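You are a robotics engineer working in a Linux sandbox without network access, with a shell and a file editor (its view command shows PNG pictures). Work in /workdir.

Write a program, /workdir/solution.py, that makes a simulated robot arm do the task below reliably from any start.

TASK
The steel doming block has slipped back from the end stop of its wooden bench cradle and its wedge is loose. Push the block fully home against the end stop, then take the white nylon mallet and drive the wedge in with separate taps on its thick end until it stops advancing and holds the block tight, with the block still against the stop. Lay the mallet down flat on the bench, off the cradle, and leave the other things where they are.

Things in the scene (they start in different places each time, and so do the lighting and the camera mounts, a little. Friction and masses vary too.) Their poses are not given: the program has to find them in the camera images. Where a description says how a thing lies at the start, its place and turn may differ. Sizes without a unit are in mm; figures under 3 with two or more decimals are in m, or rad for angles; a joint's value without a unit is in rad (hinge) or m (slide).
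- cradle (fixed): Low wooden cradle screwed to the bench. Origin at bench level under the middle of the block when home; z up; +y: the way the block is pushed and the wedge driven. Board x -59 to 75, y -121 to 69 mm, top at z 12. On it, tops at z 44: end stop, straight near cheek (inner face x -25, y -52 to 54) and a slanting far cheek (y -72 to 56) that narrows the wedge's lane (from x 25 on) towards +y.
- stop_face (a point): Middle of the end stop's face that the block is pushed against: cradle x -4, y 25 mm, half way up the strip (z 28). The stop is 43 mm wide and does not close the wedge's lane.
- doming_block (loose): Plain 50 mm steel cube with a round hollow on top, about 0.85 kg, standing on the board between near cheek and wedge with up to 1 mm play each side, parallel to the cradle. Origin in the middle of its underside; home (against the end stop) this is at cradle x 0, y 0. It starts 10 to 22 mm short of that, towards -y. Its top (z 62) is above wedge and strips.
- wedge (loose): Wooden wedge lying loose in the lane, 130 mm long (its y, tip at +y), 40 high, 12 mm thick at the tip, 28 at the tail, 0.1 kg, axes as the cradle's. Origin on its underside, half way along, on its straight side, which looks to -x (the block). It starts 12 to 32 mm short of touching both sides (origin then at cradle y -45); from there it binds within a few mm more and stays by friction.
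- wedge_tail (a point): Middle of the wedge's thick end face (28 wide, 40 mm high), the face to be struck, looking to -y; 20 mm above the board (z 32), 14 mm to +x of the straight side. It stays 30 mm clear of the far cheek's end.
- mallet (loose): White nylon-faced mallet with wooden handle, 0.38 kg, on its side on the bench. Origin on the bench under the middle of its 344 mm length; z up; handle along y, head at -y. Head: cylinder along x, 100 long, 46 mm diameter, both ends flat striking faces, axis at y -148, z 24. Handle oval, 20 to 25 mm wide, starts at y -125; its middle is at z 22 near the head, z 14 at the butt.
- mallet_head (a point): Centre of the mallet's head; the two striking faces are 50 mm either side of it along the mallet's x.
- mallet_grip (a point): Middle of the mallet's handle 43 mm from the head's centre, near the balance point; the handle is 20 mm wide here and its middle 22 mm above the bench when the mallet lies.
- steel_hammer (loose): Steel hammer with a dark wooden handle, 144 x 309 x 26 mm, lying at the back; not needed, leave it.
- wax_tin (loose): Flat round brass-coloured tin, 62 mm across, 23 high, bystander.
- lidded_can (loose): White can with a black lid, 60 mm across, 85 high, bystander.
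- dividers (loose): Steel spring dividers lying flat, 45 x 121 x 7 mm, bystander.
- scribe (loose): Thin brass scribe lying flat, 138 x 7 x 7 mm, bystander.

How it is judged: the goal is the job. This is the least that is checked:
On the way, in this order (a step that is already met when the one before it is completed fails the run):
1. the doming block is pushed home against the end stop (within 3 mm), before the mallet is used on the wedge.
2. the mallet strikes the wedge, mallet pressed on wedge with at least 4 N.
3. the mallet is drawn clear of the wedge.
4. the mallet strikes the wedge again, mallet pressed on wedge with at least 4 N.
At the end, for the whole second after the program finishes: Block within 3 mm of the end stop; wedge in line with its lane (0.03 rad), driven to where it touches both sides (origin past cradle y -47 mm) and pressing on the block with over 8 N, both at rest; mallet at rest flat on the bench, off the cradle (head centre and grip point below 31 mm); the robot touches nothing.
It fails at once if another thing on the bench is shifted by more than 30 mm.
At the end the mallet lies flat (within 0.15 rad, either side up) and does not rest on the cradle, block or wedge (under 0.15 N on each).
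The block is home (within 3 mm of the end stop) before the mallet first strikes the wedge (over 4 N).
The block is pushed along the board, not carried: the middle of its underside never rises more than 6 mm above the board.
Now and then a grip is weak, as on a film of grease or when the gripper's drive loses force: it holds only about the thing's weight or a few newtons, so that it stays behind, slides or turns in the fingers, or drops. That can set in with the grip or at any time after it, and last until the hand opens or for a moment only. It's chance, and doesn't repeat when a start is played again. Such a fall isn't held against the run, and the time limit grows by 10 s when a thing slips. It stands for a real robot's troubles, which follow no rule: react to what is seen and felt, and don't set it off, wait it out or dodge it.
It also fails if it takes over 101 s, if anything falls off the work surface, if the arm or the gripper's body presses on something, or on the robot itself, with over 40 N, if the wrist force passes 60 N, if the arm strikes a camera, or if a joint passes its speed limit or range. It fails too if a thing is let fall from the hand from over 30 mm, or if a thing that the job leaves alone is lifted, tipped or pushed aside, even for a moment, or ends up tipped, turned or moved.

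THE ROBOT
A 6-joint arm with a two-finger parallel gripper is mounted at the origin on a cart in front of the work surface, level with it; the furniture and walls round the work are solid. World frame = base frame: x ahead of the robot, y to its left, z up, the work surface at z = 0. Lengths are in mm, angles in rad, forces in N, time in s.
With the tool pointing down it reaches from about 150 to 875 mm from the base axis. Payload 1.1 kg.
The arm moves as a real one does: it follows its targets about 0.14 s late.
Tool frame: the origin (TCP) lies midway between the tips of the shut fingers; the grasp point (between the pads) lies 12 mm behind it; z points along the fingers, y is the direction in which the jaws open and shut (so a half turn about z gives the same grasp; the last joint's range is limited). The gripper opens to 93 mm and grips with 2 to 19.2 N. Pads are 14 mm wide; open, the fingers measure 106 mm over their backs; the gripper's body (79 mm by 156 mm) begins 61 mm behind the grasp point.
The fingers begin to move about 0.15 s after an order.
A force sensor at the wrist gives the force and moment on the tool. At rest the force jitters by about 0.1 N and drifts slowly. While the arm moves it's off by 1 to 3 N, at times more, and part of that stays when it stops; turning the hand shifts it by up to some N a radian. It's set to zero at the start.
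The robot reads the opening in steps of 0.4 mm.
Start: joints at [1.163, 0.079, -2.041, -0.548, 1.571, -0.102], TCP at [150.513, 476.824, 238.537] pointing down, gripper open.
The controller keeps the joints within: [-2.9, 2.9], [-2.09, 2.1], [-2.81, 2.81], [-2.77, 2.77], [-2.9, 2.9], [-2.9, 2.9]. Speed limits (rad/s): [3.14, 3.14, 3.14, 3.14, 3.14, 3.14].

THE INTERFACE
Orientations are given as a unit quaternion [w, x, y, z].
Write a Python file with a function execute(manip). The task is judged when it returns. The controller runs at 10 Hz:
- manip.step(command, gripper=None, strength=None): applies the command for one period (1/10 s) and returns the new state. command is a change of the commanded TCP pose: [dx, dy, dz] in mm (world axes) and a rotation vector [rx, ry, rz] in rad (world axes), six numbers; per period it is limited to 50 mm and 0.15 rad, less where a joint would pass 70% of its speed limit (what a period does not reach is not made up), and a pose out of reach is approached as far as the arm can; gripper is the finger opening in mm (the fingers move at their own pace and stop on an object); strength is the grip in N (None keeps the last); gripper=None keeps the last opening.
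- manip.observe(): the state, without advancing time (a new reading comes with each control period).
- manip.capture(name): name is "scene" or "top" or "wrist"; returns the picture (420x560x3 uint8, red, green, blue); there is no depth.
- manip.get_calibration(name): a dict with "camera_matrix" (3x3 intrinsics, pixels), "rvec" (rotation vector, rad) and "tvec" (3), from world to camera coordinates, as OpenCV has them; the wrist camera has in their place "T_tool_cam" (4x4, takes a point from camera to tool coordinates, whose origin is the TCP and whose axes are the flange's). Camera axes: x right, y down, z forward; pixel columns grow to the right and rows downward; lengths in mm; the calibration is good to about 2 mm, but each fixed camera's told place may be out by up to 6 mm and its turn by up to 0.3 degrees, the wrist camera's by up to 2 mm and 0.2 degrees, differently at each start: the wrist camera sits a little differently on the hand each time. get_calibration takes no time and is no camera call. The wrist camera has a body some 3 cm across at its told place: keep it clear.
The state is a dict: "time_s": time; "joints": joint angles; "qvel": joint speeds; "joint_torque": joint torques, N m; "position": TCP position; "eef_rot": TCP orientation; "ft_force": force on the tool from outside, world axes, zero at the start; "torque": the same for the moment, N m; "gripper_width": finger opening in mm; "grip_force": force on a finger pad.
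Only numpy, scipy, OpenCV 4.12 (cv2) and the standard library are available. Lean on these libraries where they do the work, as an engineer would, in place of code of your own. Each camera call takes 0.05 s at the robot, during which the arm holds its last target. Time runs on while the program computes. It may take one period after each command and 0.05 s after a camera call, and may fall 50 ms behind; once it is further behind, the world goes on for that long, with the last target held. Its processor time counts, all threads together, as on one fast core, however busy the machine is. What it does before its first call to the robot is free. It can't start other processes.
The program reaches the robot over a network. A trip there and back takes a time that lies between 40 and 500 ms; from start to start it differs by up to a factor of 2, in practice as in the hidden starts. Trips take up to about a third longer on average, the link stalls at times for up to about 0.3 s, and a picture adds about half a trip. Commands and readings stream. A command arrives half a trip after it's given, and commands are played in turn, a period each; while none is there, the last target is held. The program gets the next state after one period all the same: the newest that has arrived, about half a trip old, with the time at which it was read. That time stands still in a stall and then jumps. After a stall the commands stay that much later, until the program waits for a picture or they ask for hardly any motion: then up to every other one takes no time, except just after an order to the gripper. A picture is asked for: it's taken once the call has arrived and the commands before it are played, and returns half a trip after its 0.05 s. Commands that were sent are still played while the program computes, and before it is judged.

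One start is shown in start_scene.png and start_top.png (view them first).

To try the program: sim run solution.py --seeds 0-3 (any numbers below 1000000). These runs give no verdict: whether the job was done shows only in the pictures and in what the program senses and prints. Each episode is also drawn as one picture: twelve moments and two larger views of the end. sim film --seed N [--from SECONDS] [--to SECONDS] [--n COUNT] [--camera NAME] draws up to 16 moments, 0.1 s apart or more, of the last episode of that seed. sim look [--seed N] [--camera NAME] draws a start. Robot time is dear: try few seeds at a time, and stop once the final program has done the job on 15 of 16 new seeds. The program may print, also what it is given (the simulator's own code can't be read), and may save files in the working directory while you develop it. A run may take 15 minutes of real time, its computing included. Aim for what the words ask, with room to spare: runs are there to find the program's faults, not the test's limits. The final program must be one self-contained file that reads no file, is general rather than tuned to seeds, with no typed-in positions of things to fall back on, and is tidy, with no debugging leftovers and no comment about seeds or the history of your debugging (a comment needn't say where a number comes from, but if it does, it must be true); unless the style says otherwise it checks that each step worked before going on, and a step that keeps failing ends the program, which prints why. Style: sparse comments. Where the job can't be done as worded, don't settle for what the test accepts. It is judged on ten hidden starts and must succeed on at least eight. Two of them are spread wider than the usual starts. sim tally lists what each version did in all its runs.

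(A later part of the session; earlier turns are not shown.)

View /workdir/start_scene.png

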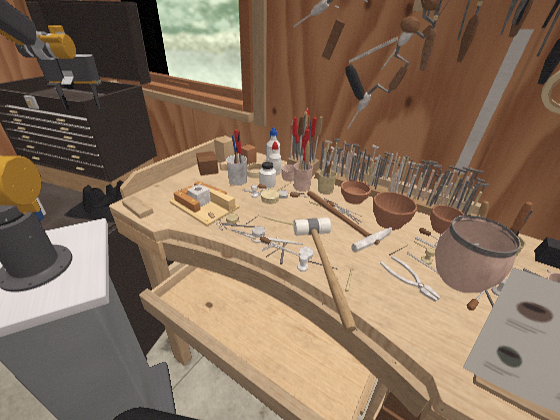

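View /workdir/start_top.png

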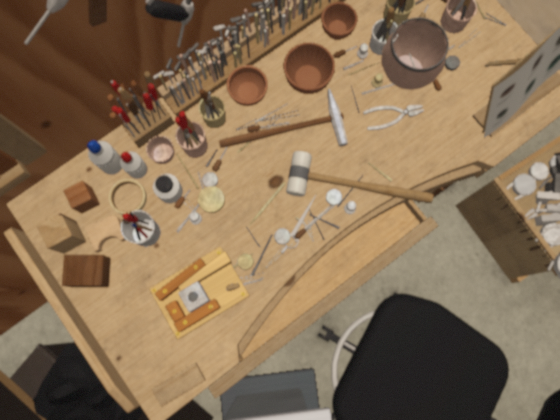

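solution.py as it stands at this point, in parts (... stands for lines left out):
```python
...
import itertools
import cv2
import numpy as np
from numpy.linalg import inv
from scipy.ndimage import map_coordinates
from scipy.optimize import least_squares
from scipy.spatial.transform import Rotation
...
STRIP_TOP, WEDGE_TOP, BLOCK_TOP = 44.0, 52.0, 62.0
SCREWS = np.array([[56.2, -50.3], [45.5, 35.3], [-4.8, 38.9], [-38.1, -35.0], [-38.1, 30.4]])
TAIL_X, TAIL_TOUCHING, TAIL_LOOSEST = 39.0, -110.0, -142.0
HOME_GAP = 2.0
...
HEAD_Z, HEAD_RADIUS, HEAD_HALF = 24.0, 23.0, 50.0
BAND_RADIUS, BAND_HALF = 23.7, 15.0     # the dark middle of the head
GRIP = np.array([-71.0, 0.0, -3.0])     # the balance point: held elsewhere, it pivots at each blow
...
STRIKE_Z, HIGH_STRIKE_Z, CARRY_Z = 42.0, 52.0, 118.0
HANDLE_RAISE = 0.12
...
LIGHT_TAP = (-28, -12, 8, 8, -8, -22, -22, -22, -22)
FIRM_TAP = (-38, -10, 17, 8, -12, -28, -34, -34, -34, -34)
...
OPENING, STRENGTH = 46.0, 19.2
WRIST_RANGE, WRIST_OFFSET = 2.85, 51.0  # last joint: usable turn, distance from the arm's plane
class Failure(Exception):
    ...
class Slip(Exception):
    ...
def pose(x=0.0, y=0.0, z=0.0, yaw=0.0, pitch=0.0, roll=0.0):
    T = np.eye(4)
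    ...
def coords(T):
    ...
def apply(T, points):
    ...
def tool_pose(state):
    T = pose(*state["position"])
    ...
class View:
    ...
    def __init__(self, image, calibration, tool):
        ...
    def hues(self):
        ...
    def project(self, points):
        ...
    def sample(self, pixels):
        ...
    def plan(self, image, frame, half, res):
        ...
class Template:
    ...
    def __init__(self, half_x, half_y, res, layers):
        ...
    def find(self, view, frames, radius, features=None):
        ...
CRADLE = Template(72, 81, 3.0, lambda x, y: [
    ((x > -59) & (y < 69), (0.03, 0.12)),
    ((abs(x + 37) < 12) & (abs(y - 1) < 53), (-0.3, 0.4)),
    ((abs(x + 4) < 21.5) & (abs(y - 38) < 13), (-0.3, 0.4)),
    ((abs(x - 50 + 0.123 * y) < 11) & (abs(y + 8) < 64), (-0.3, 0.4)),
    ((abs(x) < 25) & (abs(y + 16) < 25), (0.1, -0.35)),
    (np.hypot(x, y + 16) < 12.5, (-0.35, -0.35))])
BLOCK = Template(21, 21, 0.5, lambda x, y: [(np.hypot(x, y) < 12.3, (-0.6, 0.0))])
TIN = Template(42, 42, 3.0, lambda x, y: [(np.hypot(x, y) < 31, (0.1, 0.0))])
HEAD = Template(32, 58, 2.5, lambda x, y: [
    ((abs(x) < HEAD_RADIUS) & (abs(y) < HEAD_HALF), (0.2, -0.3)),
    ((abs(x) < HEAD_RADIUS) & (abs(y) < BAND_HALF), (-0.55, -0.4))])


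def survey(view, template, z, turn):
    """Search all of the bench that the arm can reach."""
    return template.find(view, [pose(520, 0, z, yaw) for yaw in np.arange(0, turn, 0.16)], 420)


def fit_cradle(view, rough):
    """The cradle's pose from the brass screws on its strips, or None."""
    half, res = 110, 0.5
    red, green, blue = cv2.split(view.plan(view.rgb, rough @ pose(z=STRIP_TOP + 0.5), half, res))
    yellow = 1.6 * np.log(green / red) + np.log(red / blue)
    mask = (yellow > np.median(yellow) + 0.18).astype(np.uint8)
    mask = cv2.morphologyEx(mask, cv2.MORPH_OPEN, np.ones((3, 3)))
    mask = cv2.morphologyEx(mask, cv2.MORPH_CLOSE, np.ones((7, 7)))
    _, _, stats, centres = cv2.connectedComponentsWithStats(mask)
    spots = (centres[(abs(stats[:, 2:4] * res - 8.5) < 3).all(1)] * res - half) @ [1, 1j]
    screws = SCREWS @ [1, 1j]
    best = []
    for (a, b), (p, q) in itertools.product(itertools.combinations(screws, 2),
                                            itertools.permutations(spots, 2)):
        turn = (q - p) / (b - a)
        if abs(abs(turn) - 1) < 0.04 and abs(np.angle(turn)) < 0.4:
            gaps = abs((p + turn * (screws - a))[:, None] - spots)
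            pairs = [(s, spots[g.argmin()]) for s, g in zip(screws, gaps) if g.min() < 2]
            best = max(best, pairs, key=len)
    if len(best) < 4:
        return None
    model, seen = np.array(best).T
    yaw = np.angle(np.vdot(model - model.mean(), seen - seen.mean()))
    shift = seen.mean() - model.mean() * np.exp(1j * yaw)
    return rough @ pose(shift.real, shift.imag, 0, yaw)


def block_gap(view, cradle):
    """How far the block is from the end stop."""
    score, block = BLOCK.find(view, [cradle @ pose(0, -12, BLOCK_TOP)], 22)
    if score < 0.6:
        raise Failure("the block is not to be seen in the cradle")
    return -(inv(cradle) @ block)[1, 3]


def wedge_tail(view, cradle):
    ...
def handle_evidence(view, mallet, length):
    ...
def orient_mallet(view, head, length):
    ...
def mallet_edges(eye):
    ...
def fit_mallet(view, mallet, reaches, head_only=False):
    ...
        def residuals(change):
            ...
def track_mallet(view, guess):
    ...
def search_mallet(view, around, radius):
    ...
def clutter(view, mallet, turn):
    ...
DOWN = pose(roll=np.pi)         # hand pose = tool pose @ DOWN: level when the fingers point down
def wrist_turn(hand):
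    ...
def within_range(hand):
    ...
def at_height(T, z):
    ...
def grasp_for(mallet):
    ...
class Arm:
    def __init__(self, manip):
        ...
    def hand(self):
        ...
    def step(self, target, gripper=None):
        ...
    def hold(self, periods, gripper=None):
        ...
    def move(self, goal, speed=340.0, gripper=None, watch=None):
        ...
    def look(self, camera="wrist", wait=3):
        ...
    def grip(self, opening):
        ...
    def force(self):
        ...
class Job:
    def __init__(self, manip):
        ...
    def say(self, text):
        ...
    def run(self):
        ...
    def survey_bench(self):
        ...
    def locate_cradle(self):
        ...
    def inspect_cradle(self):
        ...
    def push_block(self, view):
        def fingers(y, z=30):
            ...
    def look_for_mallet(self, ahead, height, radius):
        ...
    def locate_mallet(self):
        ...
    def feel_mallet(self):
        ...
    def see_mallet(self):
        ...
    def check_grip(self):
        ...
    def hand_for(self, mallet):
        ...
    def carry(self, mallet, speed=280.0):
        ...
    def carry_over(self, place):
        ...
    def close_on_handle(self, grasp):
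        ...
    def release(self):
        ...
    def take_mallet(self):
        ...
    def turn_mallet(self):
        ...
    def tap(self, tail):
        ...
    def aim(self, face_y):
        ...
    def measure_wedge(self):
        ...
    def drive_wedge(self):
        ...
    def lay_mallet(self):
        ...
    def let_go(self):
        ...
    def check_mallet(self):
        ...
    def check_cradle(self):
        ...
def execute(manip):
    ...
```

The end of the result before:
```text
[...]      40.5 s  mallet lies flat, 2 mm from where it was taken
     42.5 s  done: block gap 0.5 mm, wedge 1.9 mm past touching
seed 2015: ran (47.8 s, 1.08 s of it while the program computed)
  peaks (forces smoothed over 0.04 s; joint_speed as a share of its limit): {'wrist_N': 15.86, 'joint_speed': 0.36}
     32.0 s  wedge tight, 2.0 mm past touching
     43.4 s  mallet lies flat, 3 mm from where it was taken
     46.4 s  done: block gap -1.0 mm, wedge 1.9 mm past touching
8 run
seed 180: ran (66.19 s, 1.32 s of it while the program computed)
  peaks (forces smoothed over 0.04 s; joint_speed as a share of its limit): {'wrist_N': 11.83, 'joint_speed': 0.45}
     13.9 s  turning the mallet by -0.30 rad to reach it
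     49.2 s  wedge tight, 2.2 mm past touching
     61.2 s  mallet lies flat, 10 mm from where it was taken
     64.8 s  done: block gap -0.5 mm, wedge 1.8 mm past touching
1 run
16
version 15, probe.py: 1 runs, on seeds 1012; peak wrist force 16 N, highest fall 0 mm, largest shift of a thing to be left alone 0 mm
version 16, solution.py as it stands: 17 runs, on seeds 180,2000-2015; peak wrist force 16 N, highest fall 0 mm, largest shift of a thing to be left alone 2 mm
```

```bash
cd /workdir; cp $(grep 'seed 2000 drawn' final.log | awk '{print $NF}') f1.png; python3 - <<'E'
import cv2,numpy as np,re
o=[]
for s,p in re.findall(r'seed (\d+) drawn, picture: (\S+)',open('final.log').read()):
    if s=='2000': continue
    im=cv2.resize(cv2.imread(p)[675:],None,fx=.6,fy=.6,interpolation=cv2.INTER_AREA); cv2.putText(im,s,(5,35),0,.7,(0,0,255),2); o.append(im)
o+=[o[0]*0]*2
cv2.imwrite('f2.png',np.vstack([np.hstack(o[i:i+3]) for i in range(0,18,3)]))
E
```

View /workdir/f1.png

View /workdir/f2.png

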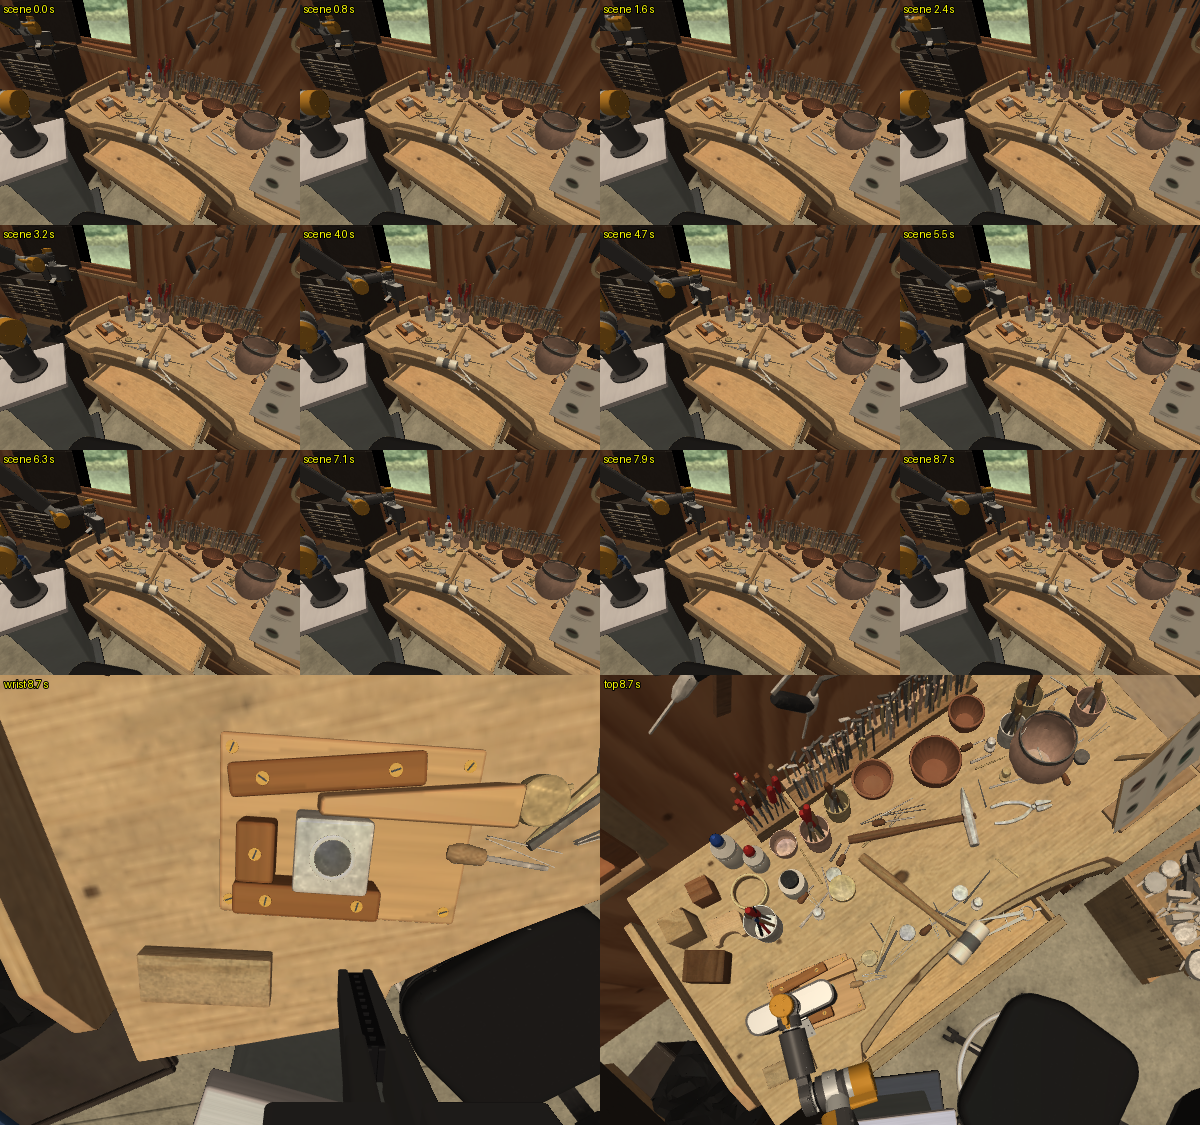

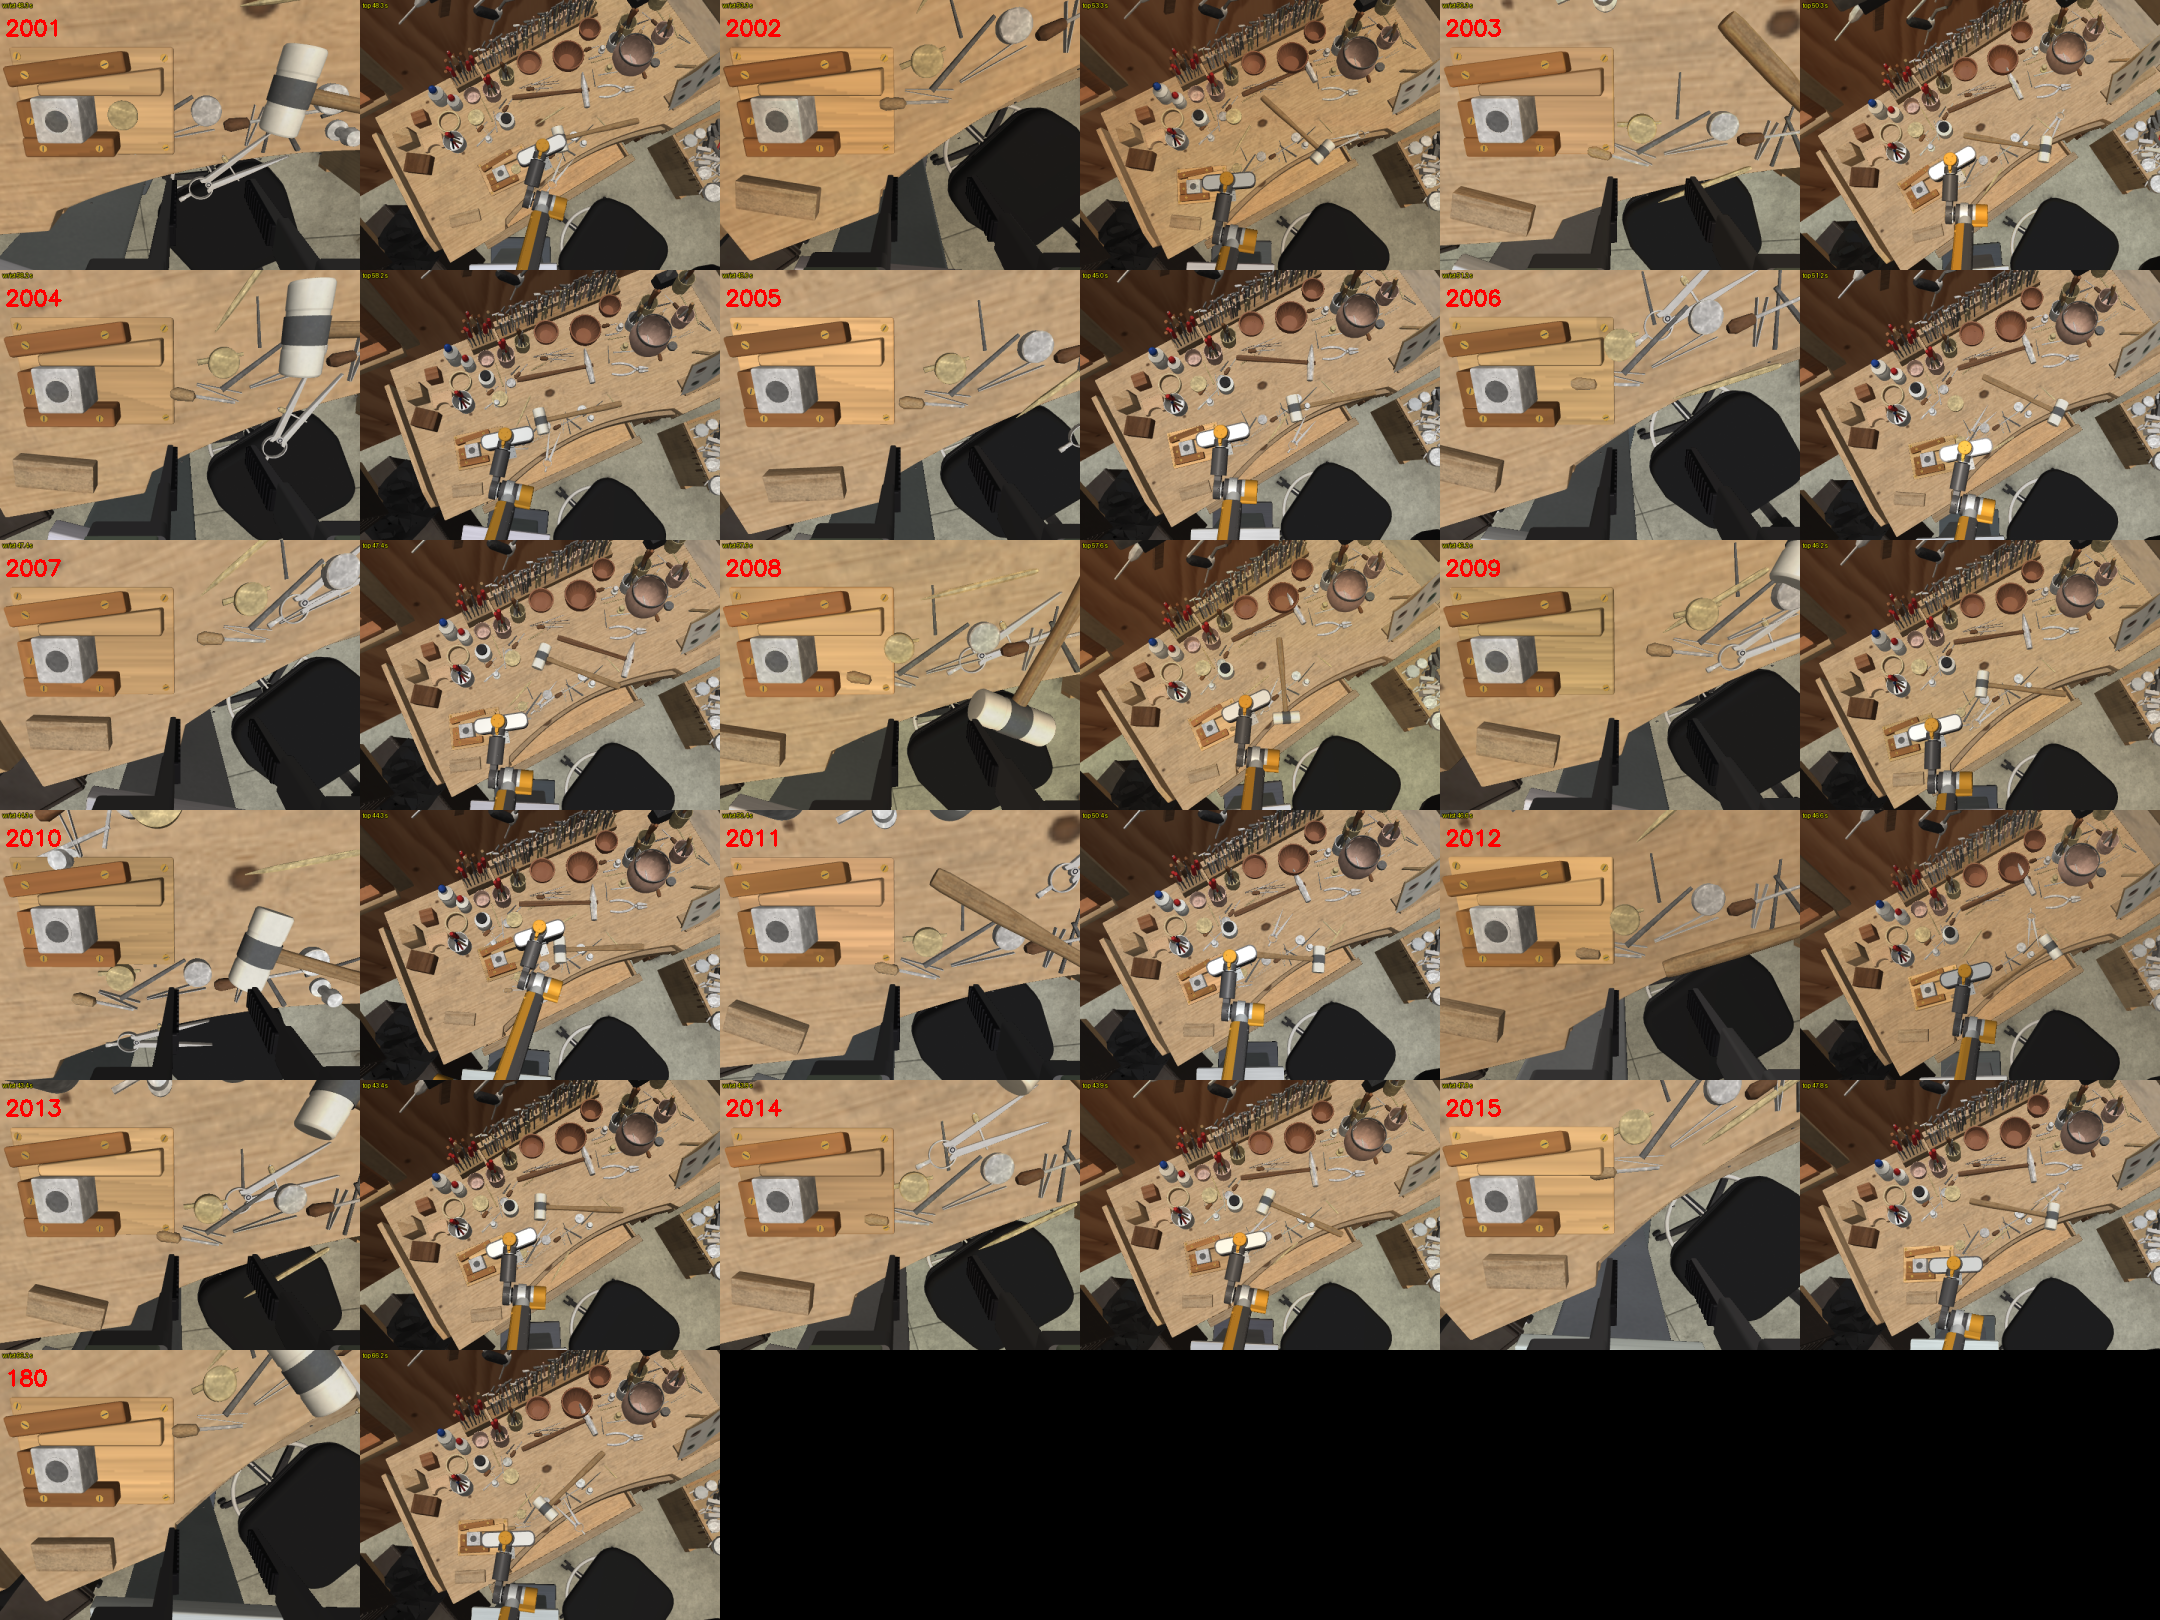

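```bash
cd /workdir; cp solution.py keep/v16.py; python3 - <<'E'
s=open('solution.py').read()
a=s.index("    red, green, blue = cv2.split("); b=s.index("    screws = SCREWS @")
s=s[:a]+'''    plan = view.plan(np.log(view.rgb[..., 1]), rough @ pose(z=STRIP_TOP + 0.5), half, res)
    plan = cv2.morphologyEx(plan, cv2.MORPH_CLOSE, np.ones((7, 7)))     # fills the slots
    bright = cv2.morphologyEx(plan, cv2.MORPH_TOPHAT, np.ones((25, 25))) > 0.2
    mask = cv2.morphologyEx(bright.astype(np.uint8), cv2.MORPH_OPEN, np.ones((5, 5)))
    _, _, stats, centres = cv2.connectedComponentsWithStats(mask)
    spots = (centres[(abs(stats[:, 2:4] * res - 8.5) < 3).all(1)] * res - half) @ [1, 1j]
'''+s[b:]
open('cand.py','w').write(s)
E
cat > t9.py <<'E'
import solution as A, cand as B, pickle,glob,numpy as np,cv2
from solution import *
np.set_printoptions(precision=2,suppress=True,linewidth=170)
im=cv2.imread('f1.png')[...,::-1].astype('f4')+10
Y=1.6*np.log(im[...,1]/im[...,0])+np.log(im[...,0]/im[...,2]); G=np.log(im[...,1])
print('seed 2000: yellow over median',np.percentile(Y[772:784,256:268],70)-np.median(Y[700:980,170:480]),' green over strip',np.percentile(G[772:784,256:268],70)-G[776,290], 'bench',im[700,300],'screw',im[774,265])
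D=[]
for f in sorted(glob.glob('d/e*.pkl')):
    l,p=pickle.load(open(f,'rb')); t=View(p[0][0],p[0][2],None); C=at_height(survey(t,CRADLE,48,6.3)[1],0); D.append((p,C))
mods={'plain':lambda x:x,'dim':lambda x:x*.55,'bright':lambda x:x*1.3,'warm':lambda x:x*[1.05,.92,.72],'cool':lambda x:x*[.85,.95,1.15],'flat':lambda x:255*(x/255)**.7,'hard':lambda x:255*(x/255)**1.4,'pale':lambda x:.65*x+.35*x.mean(2,keepdims=True)}
for n,m in mods.items():
    V=lambda q:View(np.clip(m(q[0].astype('f4')),0,255).astype('u1'),q[2],tool_pose(q[1]))
    a=b=0;e=0;g=[];w=[];ms=0
    for p,C in D:
        ref=A.fit_cradle(View(p[1][0],p[1][2],tool_pose(p[1][1])),C); v=V(p[1]); a+=A.fit_cradle(v,C) is not None; r=B.fit_cradle(v,C)
        if r is not None: b+=1; e=max(e,abs(coords(inv(ref)@r)*[1,1,1,100,0,0]).max())
        q=[q for q in p if abs(q[1]['position'][2]-160)<3][1]; g.append(block_gap(V(q),ref)); w.append(wedge_tail(V(q),ref) or 0)
        q=[q for q in p if abs(q[1]['position'][2]-130)<3 and q[1]['gripper_width']>40][0]; ms+=search_mallet(V(q),tool_pose(q[1])@DOWN@pose(60),110) is not None
    print(n,'of',len(D),'old',a,'new',b,'maxdiff %.2f'%e,'gap %.1f..%.1f tail %.1f..%.1f'%(min(g),max(g),min(w),max(w)),'mallet',ms)
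E
python3 t9.py
```

```text
seed 2000: yellow over median 0.27037093  green over strip 0.4411831 bench [204. 167. 115.] screw [222. 171.  86.]
plain of 16 old 16 new 16 maxdiff 0.27 gap -1.5..0.0 tail -108.5..-107.8 mallet 16
dim of 16 old 16 new 16 maxdiff 0.28 gap -1.5..0.0 tail -108.5..-107.8 mallet 16
bright of 16 old 16 new 16 maxdiff 0.28 gap -1.5..0.0 tail -108.7..-107.8 mallet 16
warm of 16 old 16 new 16 maxdiff 0.27 gap -1.5..0.0 tail -108.6..-107.8 mallet 16
cool of 16 old 16 new 16 maxdiff 0.27 gap -1.5..0.0 tail -108.5..-107.8 mallet 16
flat of 16 old 15 new 13 maxdiff 0.26 gap -1.5..0.0 tail -108.7..-108.0 mallet 16
hard of 16 old 16 new 16 maxdiff 0.26 gap -1.5..0.0 tail -108.3..-107.6 mallet 16
pale of 16 old 7 new 15 maxdiff 0.29 gap -1.5..0.0 tail -108.5..-107.8 mallet 16
```

```bash
cd /workdir; cat solution.py dev.py > probe.py; f=$(sim run probe.py --seeds 2000 | grep -o 'd/e.*pkl'); mv $f keep/s2000.pkl; cat > t10.py <<'E'
import solution as A, cand as B, pickle,glob
from solution import *
l,p=pickle.load(open('keep/s2000.pkl','rb')); C=at_height(survey(View(p[0][0],p[0][2],None),CRADLE,48,2*np.pi)[1],0); o=[]
for q in p[1:4]:
    v=View(q[0],q[2],tool_pose(q[1])); r=B.fit_cradle(v,C); print(A.fit_cradle(v,C) is None, None if r is None else coords(r).round(2))
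    pl=v.plan(v.rgb,C@pose(z=44.5),110,.5); r,g,b=cv2.split(pl); y=1.6*np.log(g/r)+np.log(r/b); y-=np.median(y)
    o.append(np.hstack([pl[...,::-1]-10,np.dstack([np.clip(y*500+80,0,255)]*3),np.dstack([(y>.18)*255]*3)]))
cv2.imwrite('w.png',np.vstack(o).astype('u1'))
E
python3 t10.py
```

View /workdir/w.png

```text
True [4.1407e+02 1.4185e+02 0.0000e+00 2.6000e-01 0.0000e+00 0.0000e+00]
True [4.1347e+02 1.4164e+02 0.0000e+00 2.5000e-01 0.0000e+00 0.0000e+00]
True [4.1418e+02 1.4163e+02 0.0000e+00 2.5000e-01 0.0000e+00 0.0000e+00]
```

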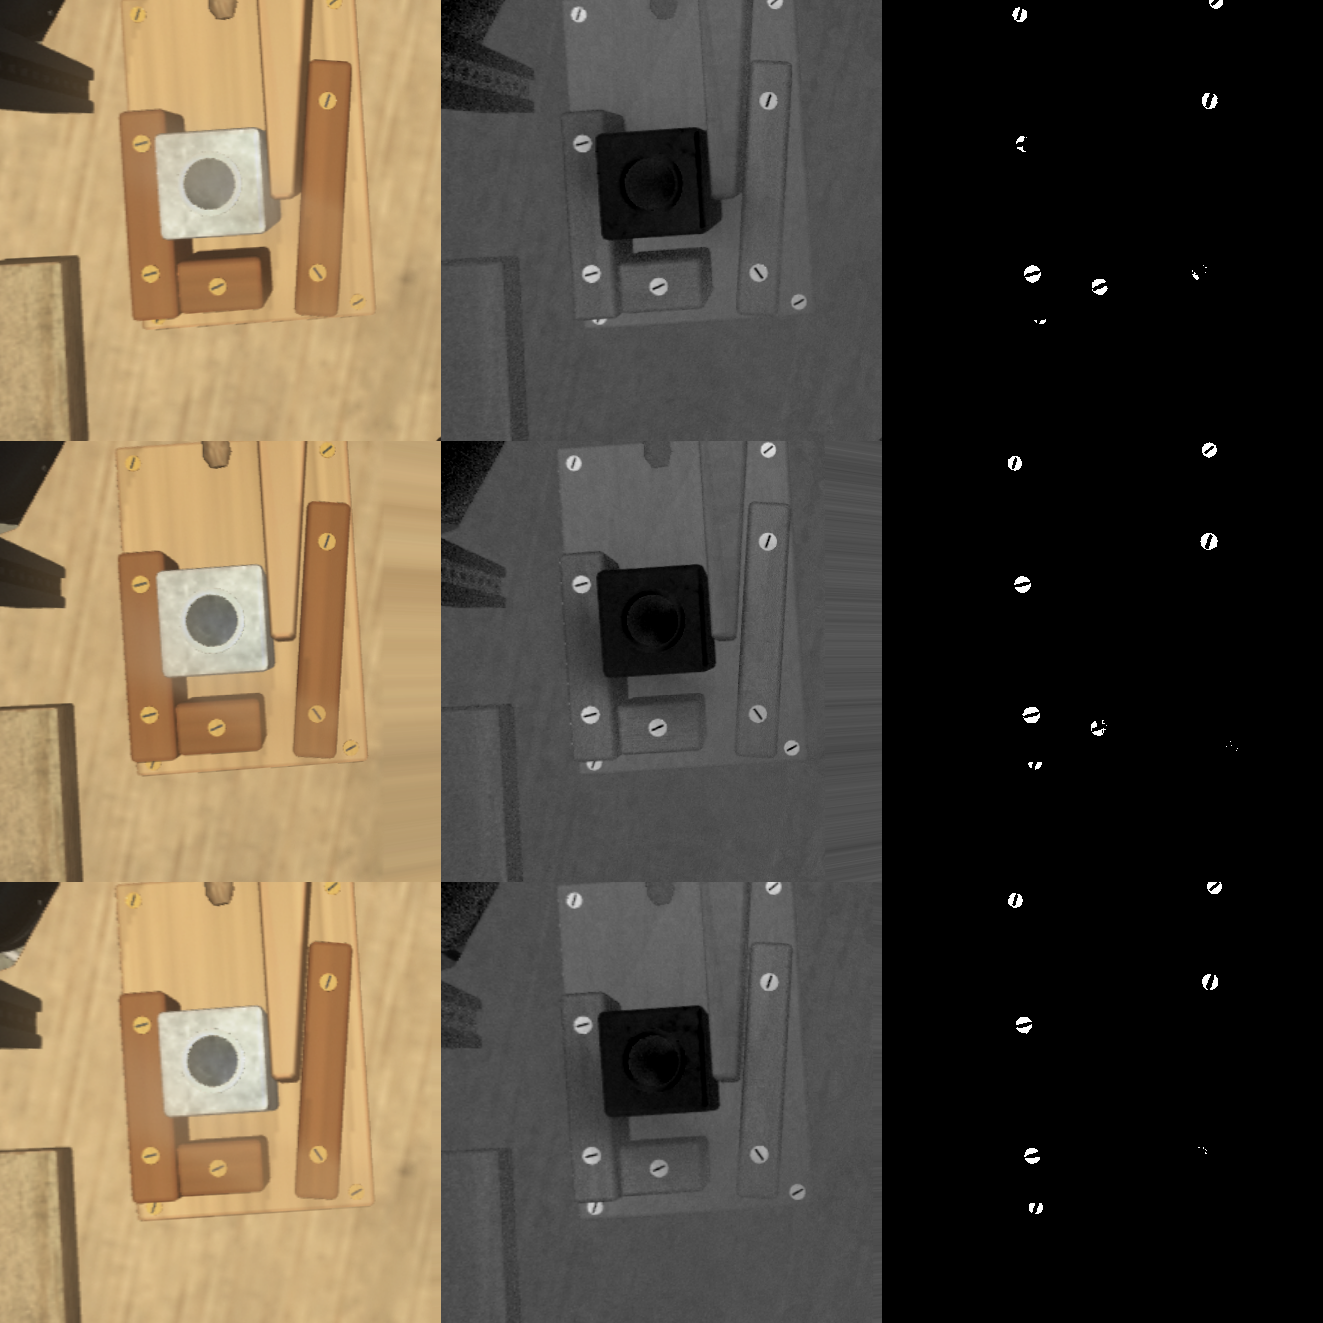

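```bash
cd /workdir; python3 - <<'E'
s=open('solution.py').read()
a=s.index("def fit_cradle("); b=s.index("def block_gap(")
s=s[:a]+'''def match_screws(spots):
    """The most pairs (screw, spot) that one pose explains; points are complex numbers."""
    screws = SCREWS @ [1, 1j]
    best = []
    for (a, b), (p, q) in itertools.product(itertools.combinations(screws, 2),
                                            itertools.permutations(spots, 2)):
        turn = (q - p) / (b - a)
        if abs(abs(turn) - 1) < 0.04 and abs(np.angle(turn)) < 0.4:
            gaps = abs((p + turn * (screws - a))[:, None] - spots)
            pairs = [(s, spots[g.argmin()]) for s, g in zip(screws, gaps) if g.min() < 2]
            best = max(best, pairs, key=len)
    return best


def fit_cradle(view, rough):
    """The cradle's pose from the brass screws on its strips, or None."""
    half, res = 110, 0.5
    red, green, blue = cv2.split(view.plan(view.rgb, rough @ pose(z=STRIP_TOP + 0.5), half, res))
    yellow = 1.6 * np.log(green / red) + np.log(red / blue)
    for contrast in (0.18, 0.13, 0.09, 0.06):       # glare pales the brass
        mask = (yellow > np.median(yellow) + contrast).astype(np.uint8)
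        mask = cv2.morphologyEx(mask, cv2.MORPH_OPEN, np.ones((3, 3)))
        mask = cv2.morphologyEx(mask, cv2.MORPH_CLOSE, np.ones((7, 7)))
        _, _, stats, centres = cv2.connectedComponentsWithStats(mask)
        screw_sized = (abs(stats[:, 2:4] * res - 8.5) < 3).all(1)
        pairs = match_screws((centres[screw_sized] * res - half) @ [1, 1j])
        if len(pairs) >= 4:
            model, seen = np.array(pairs).T
            yaw = np.angle(np.vdot(model - model.mean(), seen - seen.mean()))
            shift = seen.mean() - model.mean() * np.exp(1j * yaw)
            return rough @ pose(shift.real, shift.imag, 0, yaw)
    return None


'''+s[b:]
open('solution.py','w').write(s)
E
cp solution.py cand.py; python3 t9.py | tail -8; cat >> t10.py <<'E'
for q in p[1:4]:
    v=View(q[0],q[2],tool_pose(q[1])); c=fit_cradle(v,C); print(BLOCK.find(v,[c@pose(0,-12,62)],22)[0],block_gap(v,c))
E
python3 t10.py
```

```text
plain of 16 old 16 new 16 maxdiff 0.00 gap -1.5..0.0 tail -108.5..-107.8 mallet 16
dim of 16 old 16 new 16 maxdiff 0.06 gap -1.5..0.0 tail -108.5..-107.8 mallet 16
bright of 16 old 16 new 16 maxdiff 0.08 gap -1.5..0.0 tail -108.7..-107.8 mallet 16
warm of 16 old 16 new 16 maxdiff 0.06 gap -1.5..0.0 tail -108.6..-107.8 mallet 16
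cool of 16 old 16 new 16 maxdiff 0.06 gap -1.5..0.0 tail -108.5..-107.8 mallet 16
flat of 16 old 16 new 16 maxdiff 0.13 gap -1.5..0.0 tail -108.7..-108.0 mallet 16
hard of 16 old 16 new 16 maxdiff 0.08 gap -1.5..0.0 tail -108.3..-107.6 mallet 16
pale of 16 old 16 new 16 maxdiff 0.21 gap -1.5..0.0 tail -108.5..-107.8 mallet 16
False [4.1391e+02 1.4175e+02 0.0000e+00 2.5000e-01 0.0000e+00 0.0000e+00]
False [4.1347e+02 1.4167e+02 0.0000e+00 2.5000e-01 0.0000e+00 0.0000e+00]
False [4.1401e+02 1.4174e+02 0.0000e+00 2.5000e-01 0.0000e+00 0.0000e+00]
0.9387359023094177 12.999999999999964
0.9560307264328003 13.000000000000007
0.9563059210777283 13.000000000000039
```

```bash
cd /workdir; (sim run solution.py --seeds 3000-3007; sim run solution.py --seeds 3008-3015) > final.log; grep -vE 'tap of|drawn|printed|in hand|block home' final.log; grep -c 'done:' final.log; sim tally | tail -1; python3 - <<'E'
import cv2,numpy as np,re
o=[]
for s,p in re.findall(r'seed (\d+) drawn, picture: (\S+)',open('final.log').read()):
    im=cv2.resize(cv2.imread(p)[675:],None,fx=.55,fy=.55,interpolation=cv2.INTER_AREA); cv2.putText(im,s,(5,35),0,.7,(0,0,255),2); o.append(im)
o+=[o[0]*0]*2
cv2.imwrite('f2.png',np.vstack([np.hstack(o[i:i+3]) for i in range(0,18,3)]))
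E
```

View /workdir/f2.png

```text
seed 3000: ran (47.32 s, 1.03 s of it while the program computed)
  peaks (forces smoothed over 0.04 s; joint_speed as a share of its limit): {'wrist_N': 12.52, 'joint_speed': 0.41}
     32.8 s  wedge tight, 1.7 mm past touching
     43.4 s  mallet lies flat, 1 mm from where it was taken
     45.9 s  done: block gap -0.0 mm, wedge 1.9 mm past touching
seed 3001: ran (46.23 s, 1.17 s of it while the program computed)
  peaks (forces smoothed over 0.04 s; joint_speed as a share of its limit): {'wrist_N': 11.33, 'joint_speed': 0.43}
     32.3 s  wedge tight, 2.9 mm past touching
     42.4 s  mallet lies flat, 2 mm from where it was taken
     44.8 s  done: block gap -1.0 mm, wedge 2.0 mm past touching
seed 3002: ran (41.28 s, 1.07 s of it while the program computed)
  peaks (forces smoothed over 0.04 s; joint_speed as a share of its limit): {'wrist_N': 10.85, 'joint_speed': 0.44}
     27.9 s  wedge tight, 1.4 mm past touching
     37.9 s  mallet lies flat, 2 mm from where it was taken
     39.9 s  done: block gap -1.0 mm, wedge 1.3 mm past touching
seed 3003: ran (52.13 s, 1.22 s of it while the program computed)
  peaks (forces smoothed over 0.04 s; joint_speed as a share of its limit): {'wrist_N': 11.19, 'joint_speed': 0.36}
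     34.7 s  wedge tight, 1.8 mm past touching
     47.1 s  mallet lies flat, 2 mm from where it was taken
     50.7 s  done: block gap -1.0 mm, wedge 2.0 mm past touching
seed 3004: ran (47.64 s, 1.14 s of it while the program computed)
  peaks (forces smoothed over 0.04 s; joint_speed as a share of its limit): {'wrist_N': 11.54, 'joint_speed': 0.47}
     32.5 s  wedge tight, 1.8 mm past touching
     43.3 s  mallet lies flat, 2 mm from where it was taken
     46.3 s  done: block gap -0.5 mm, wedge 1.6 mm past touching
seed 3005: ran (48.63 s, 1.27 s of it while the program computed)
  peaks (forces smoothed over 0.04 s; joint_speed as a share of its limit): {'wrist_N': 11.6, 'joint_speed': 0.42}
     32.5 s  wedge tight, 2.8 mm past touching
     43.8 s  mallet lies flat, 0 mm from where it was taken
     47.2 s  done: block gap -1.0 mm, wedge 2.0 mm past touching
seed 3006: ran (44.95 s, 1.27 s of it while the program computed)
  peaks (forces smoothed over 0.04 s; joint_speed as a share of its limit): {'wrist_N': 13.19, 'joint_speed': 0.45}
     31.2 s  wedge tight, 2.0 mm past touching
     41.0 s  mallet lies flat, 3 mm from where it was taken
     43.6 s  done: block gap -0.5 mm, wedge 1.7 mm past touching
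seed 3007: ran (48.99 s, 1.18 s of it while the program computed)
  peaks (forces smoothed over 0.04 s; joint_speed as a share of its limit): {'wrist_N': 13.08, 'joint_speed': 0.48}
     33.6 s  wedge tight, 2.2 mm past touching
     45.2 s  mallet lies flat, 2 mm from where it was taken
     47.5 s  done: block gap -0.5 mm, wedge 1.7 mm past touching
8 run
seed 3008: ran (47.66 s, 1.06 s of it while the program computed)
  peaks (forces smoothed over 0.04 s; joint_speed as a share of its limit): {'wrist_N': 12.02, 'joint_speed': 0.49}
     32.7 s  wedge tight, 3.0 mm past touching
     43.9 s  mallet lies flat, 3 mm from where it was taken
     46.2 s  done: block gap -0.5 mm, wedge 2.1 mm past touching
seed 3009: ran (47.43 s, 1.08 s of it while the program computed)
  peaks (forces smoothed over 0.04 s; joint_speed as a share of its limit): {'wrist_N': 15.83, 'joint_speed': 0.31}
     31.6 s  wedge tight, 1.9 mm past touching
     42.9 s  mallet lies flat, 1 mm from where it was taken
     46.0 s  done: block gap -0.5 mm, wedge 2.0 mm past touching
seed 3010: ran (49.17 s, 1.07 s of it while the program computed)
  peaks (forces smoothed over 0.04 s; joint_speed as a share of its limit): {'wrist_N': 14.49, 'joint_speed': 0.48}
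     33.3 s  wedge tight, 2.3 mm past touching
     44.6 s  mallet lies flat, 2 mm from where it was taken
     47.8 s  done: block gap -0.5 mm, wedge 1.8 mm past touching
seed 3011: ran (46.09 s, 1.07 s of it while the program computed)
  peaks (forces smoothed over 0.04 s; joint_speed as a share of its limit): {'wrist_N': 11.01, 'joint_speed': 0.46}
     32.0 s  wedge tight, 2.7 mm past touching
     42.4 s  mallet lies flat, 2 mm from where it was taken
     44.7 s  done: block gap -1.0 mm, wedge 2.4 mm past touching
seed 3012: ran (51.08 s, 0.93 s of it while the program computed)
  peaks (forces smoothed over 0.04 s; joint_speed as a share of its limit): {'wrist_N': 12.23, 'joint_speed': 0.38}
     34.6 s  wedge tight, 2.7 mm past touching
     45.7 s  mallet lies flat, 0 mm from where it was taken
     49.7 s  done: block gap -1.5 mm, wedge 2.2 mm past touching
seed 3013: ran (47.06 s, 1.32 s of it while the program computed)
  peaks (forces smoothed over 0.04 s; joint_speed as a share of its limit): {'wrist_N': 13.63, 'joint_speed': 0.33}
     31.1 s  wedge tight, 1.4 mm past touching
     42.6 s  mallet lies flat, 2 mm from where it was taken
     45.6 s  done: block gap 0.0 mm, wedge 1.9 mm past touching
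seed 3014: ran (48.63 s, 0.95 s of it while the program computed)
  peaks (forces smoothed over 0.04 s; joint_speed as a share of its limit): {'wrist_N': 11.52, 'joint_speed': 0.34}
     32.2 s  wedge tight, 2.6 mm past touching
     43.6 s  mallet lies flat, 3 mm from where it was taken
     47.2 s  done: block gap -1.5 mm, wedge 2.2 mm past touching
seed 3015: ran (46.88 s, 0.97 s of it while the program computed)
  peaks (forces smoothed over 0.04 s; joint_speed as a share of its limit): {'wrist_N': 11.22, 'joint_speed': 0.44}
     31.2 s  wedge tight, 2.7 mm past touching
     42.3 s  mallet lies flat, 2 mm from where it was taken
     45.5 s  done: block gap -1.0 mm, wedge 1.9 mm past touching
8 run
16
version 17, solution.py as it stands: 16 runs, on seeds 3000-3015; peak wrist force 16 N, highest fall 0 mm, largest shift of a thing to be left alone 0 mm
```

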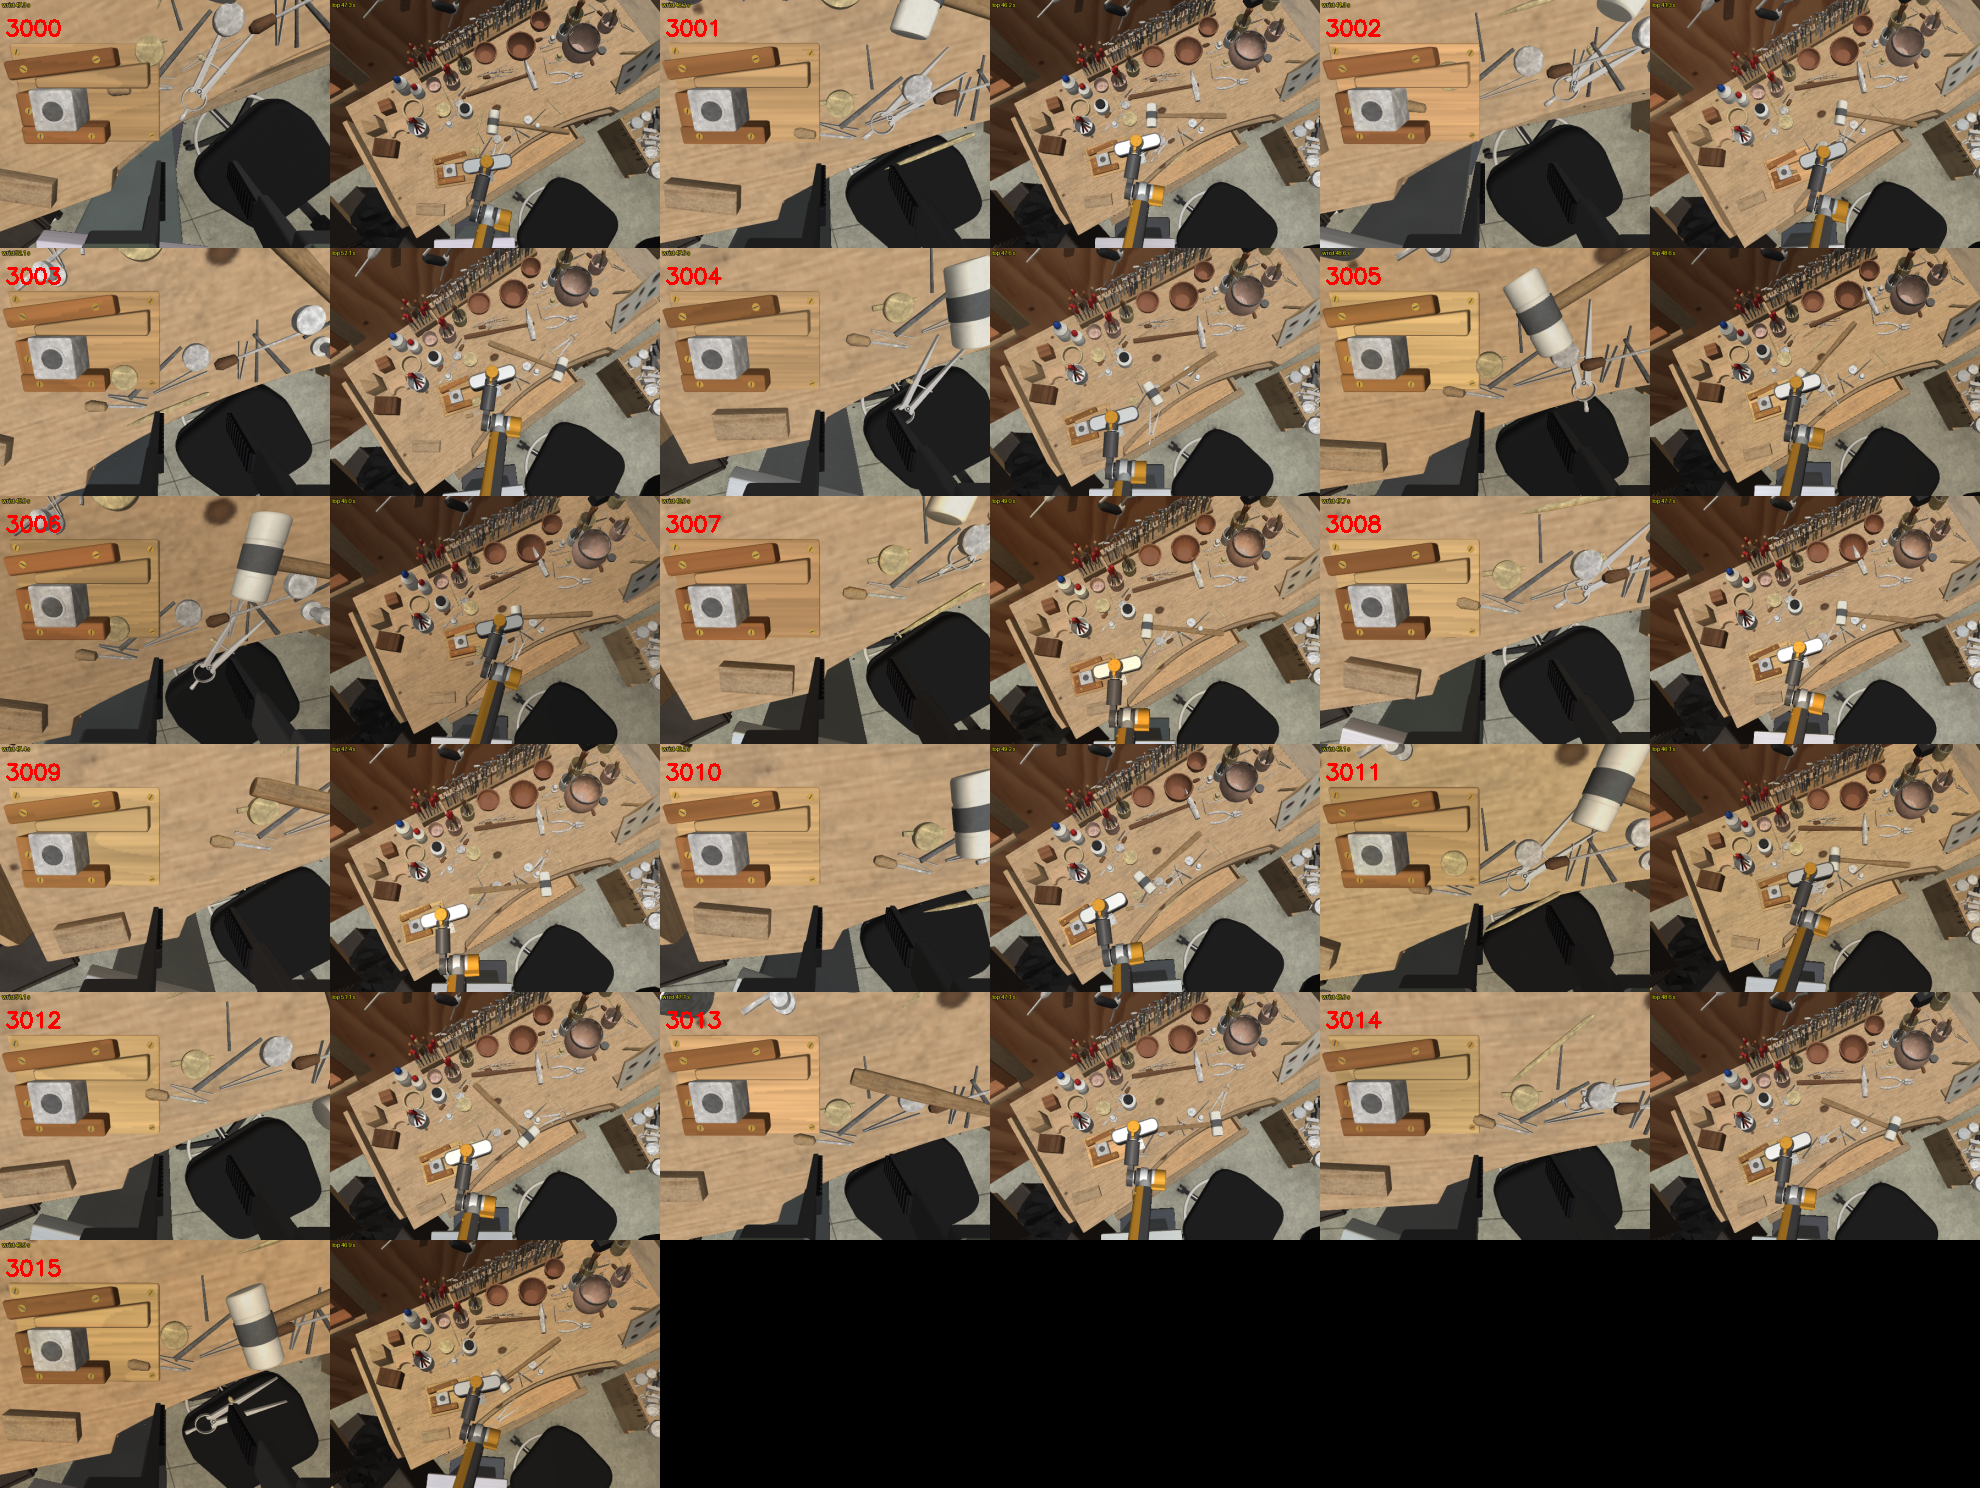

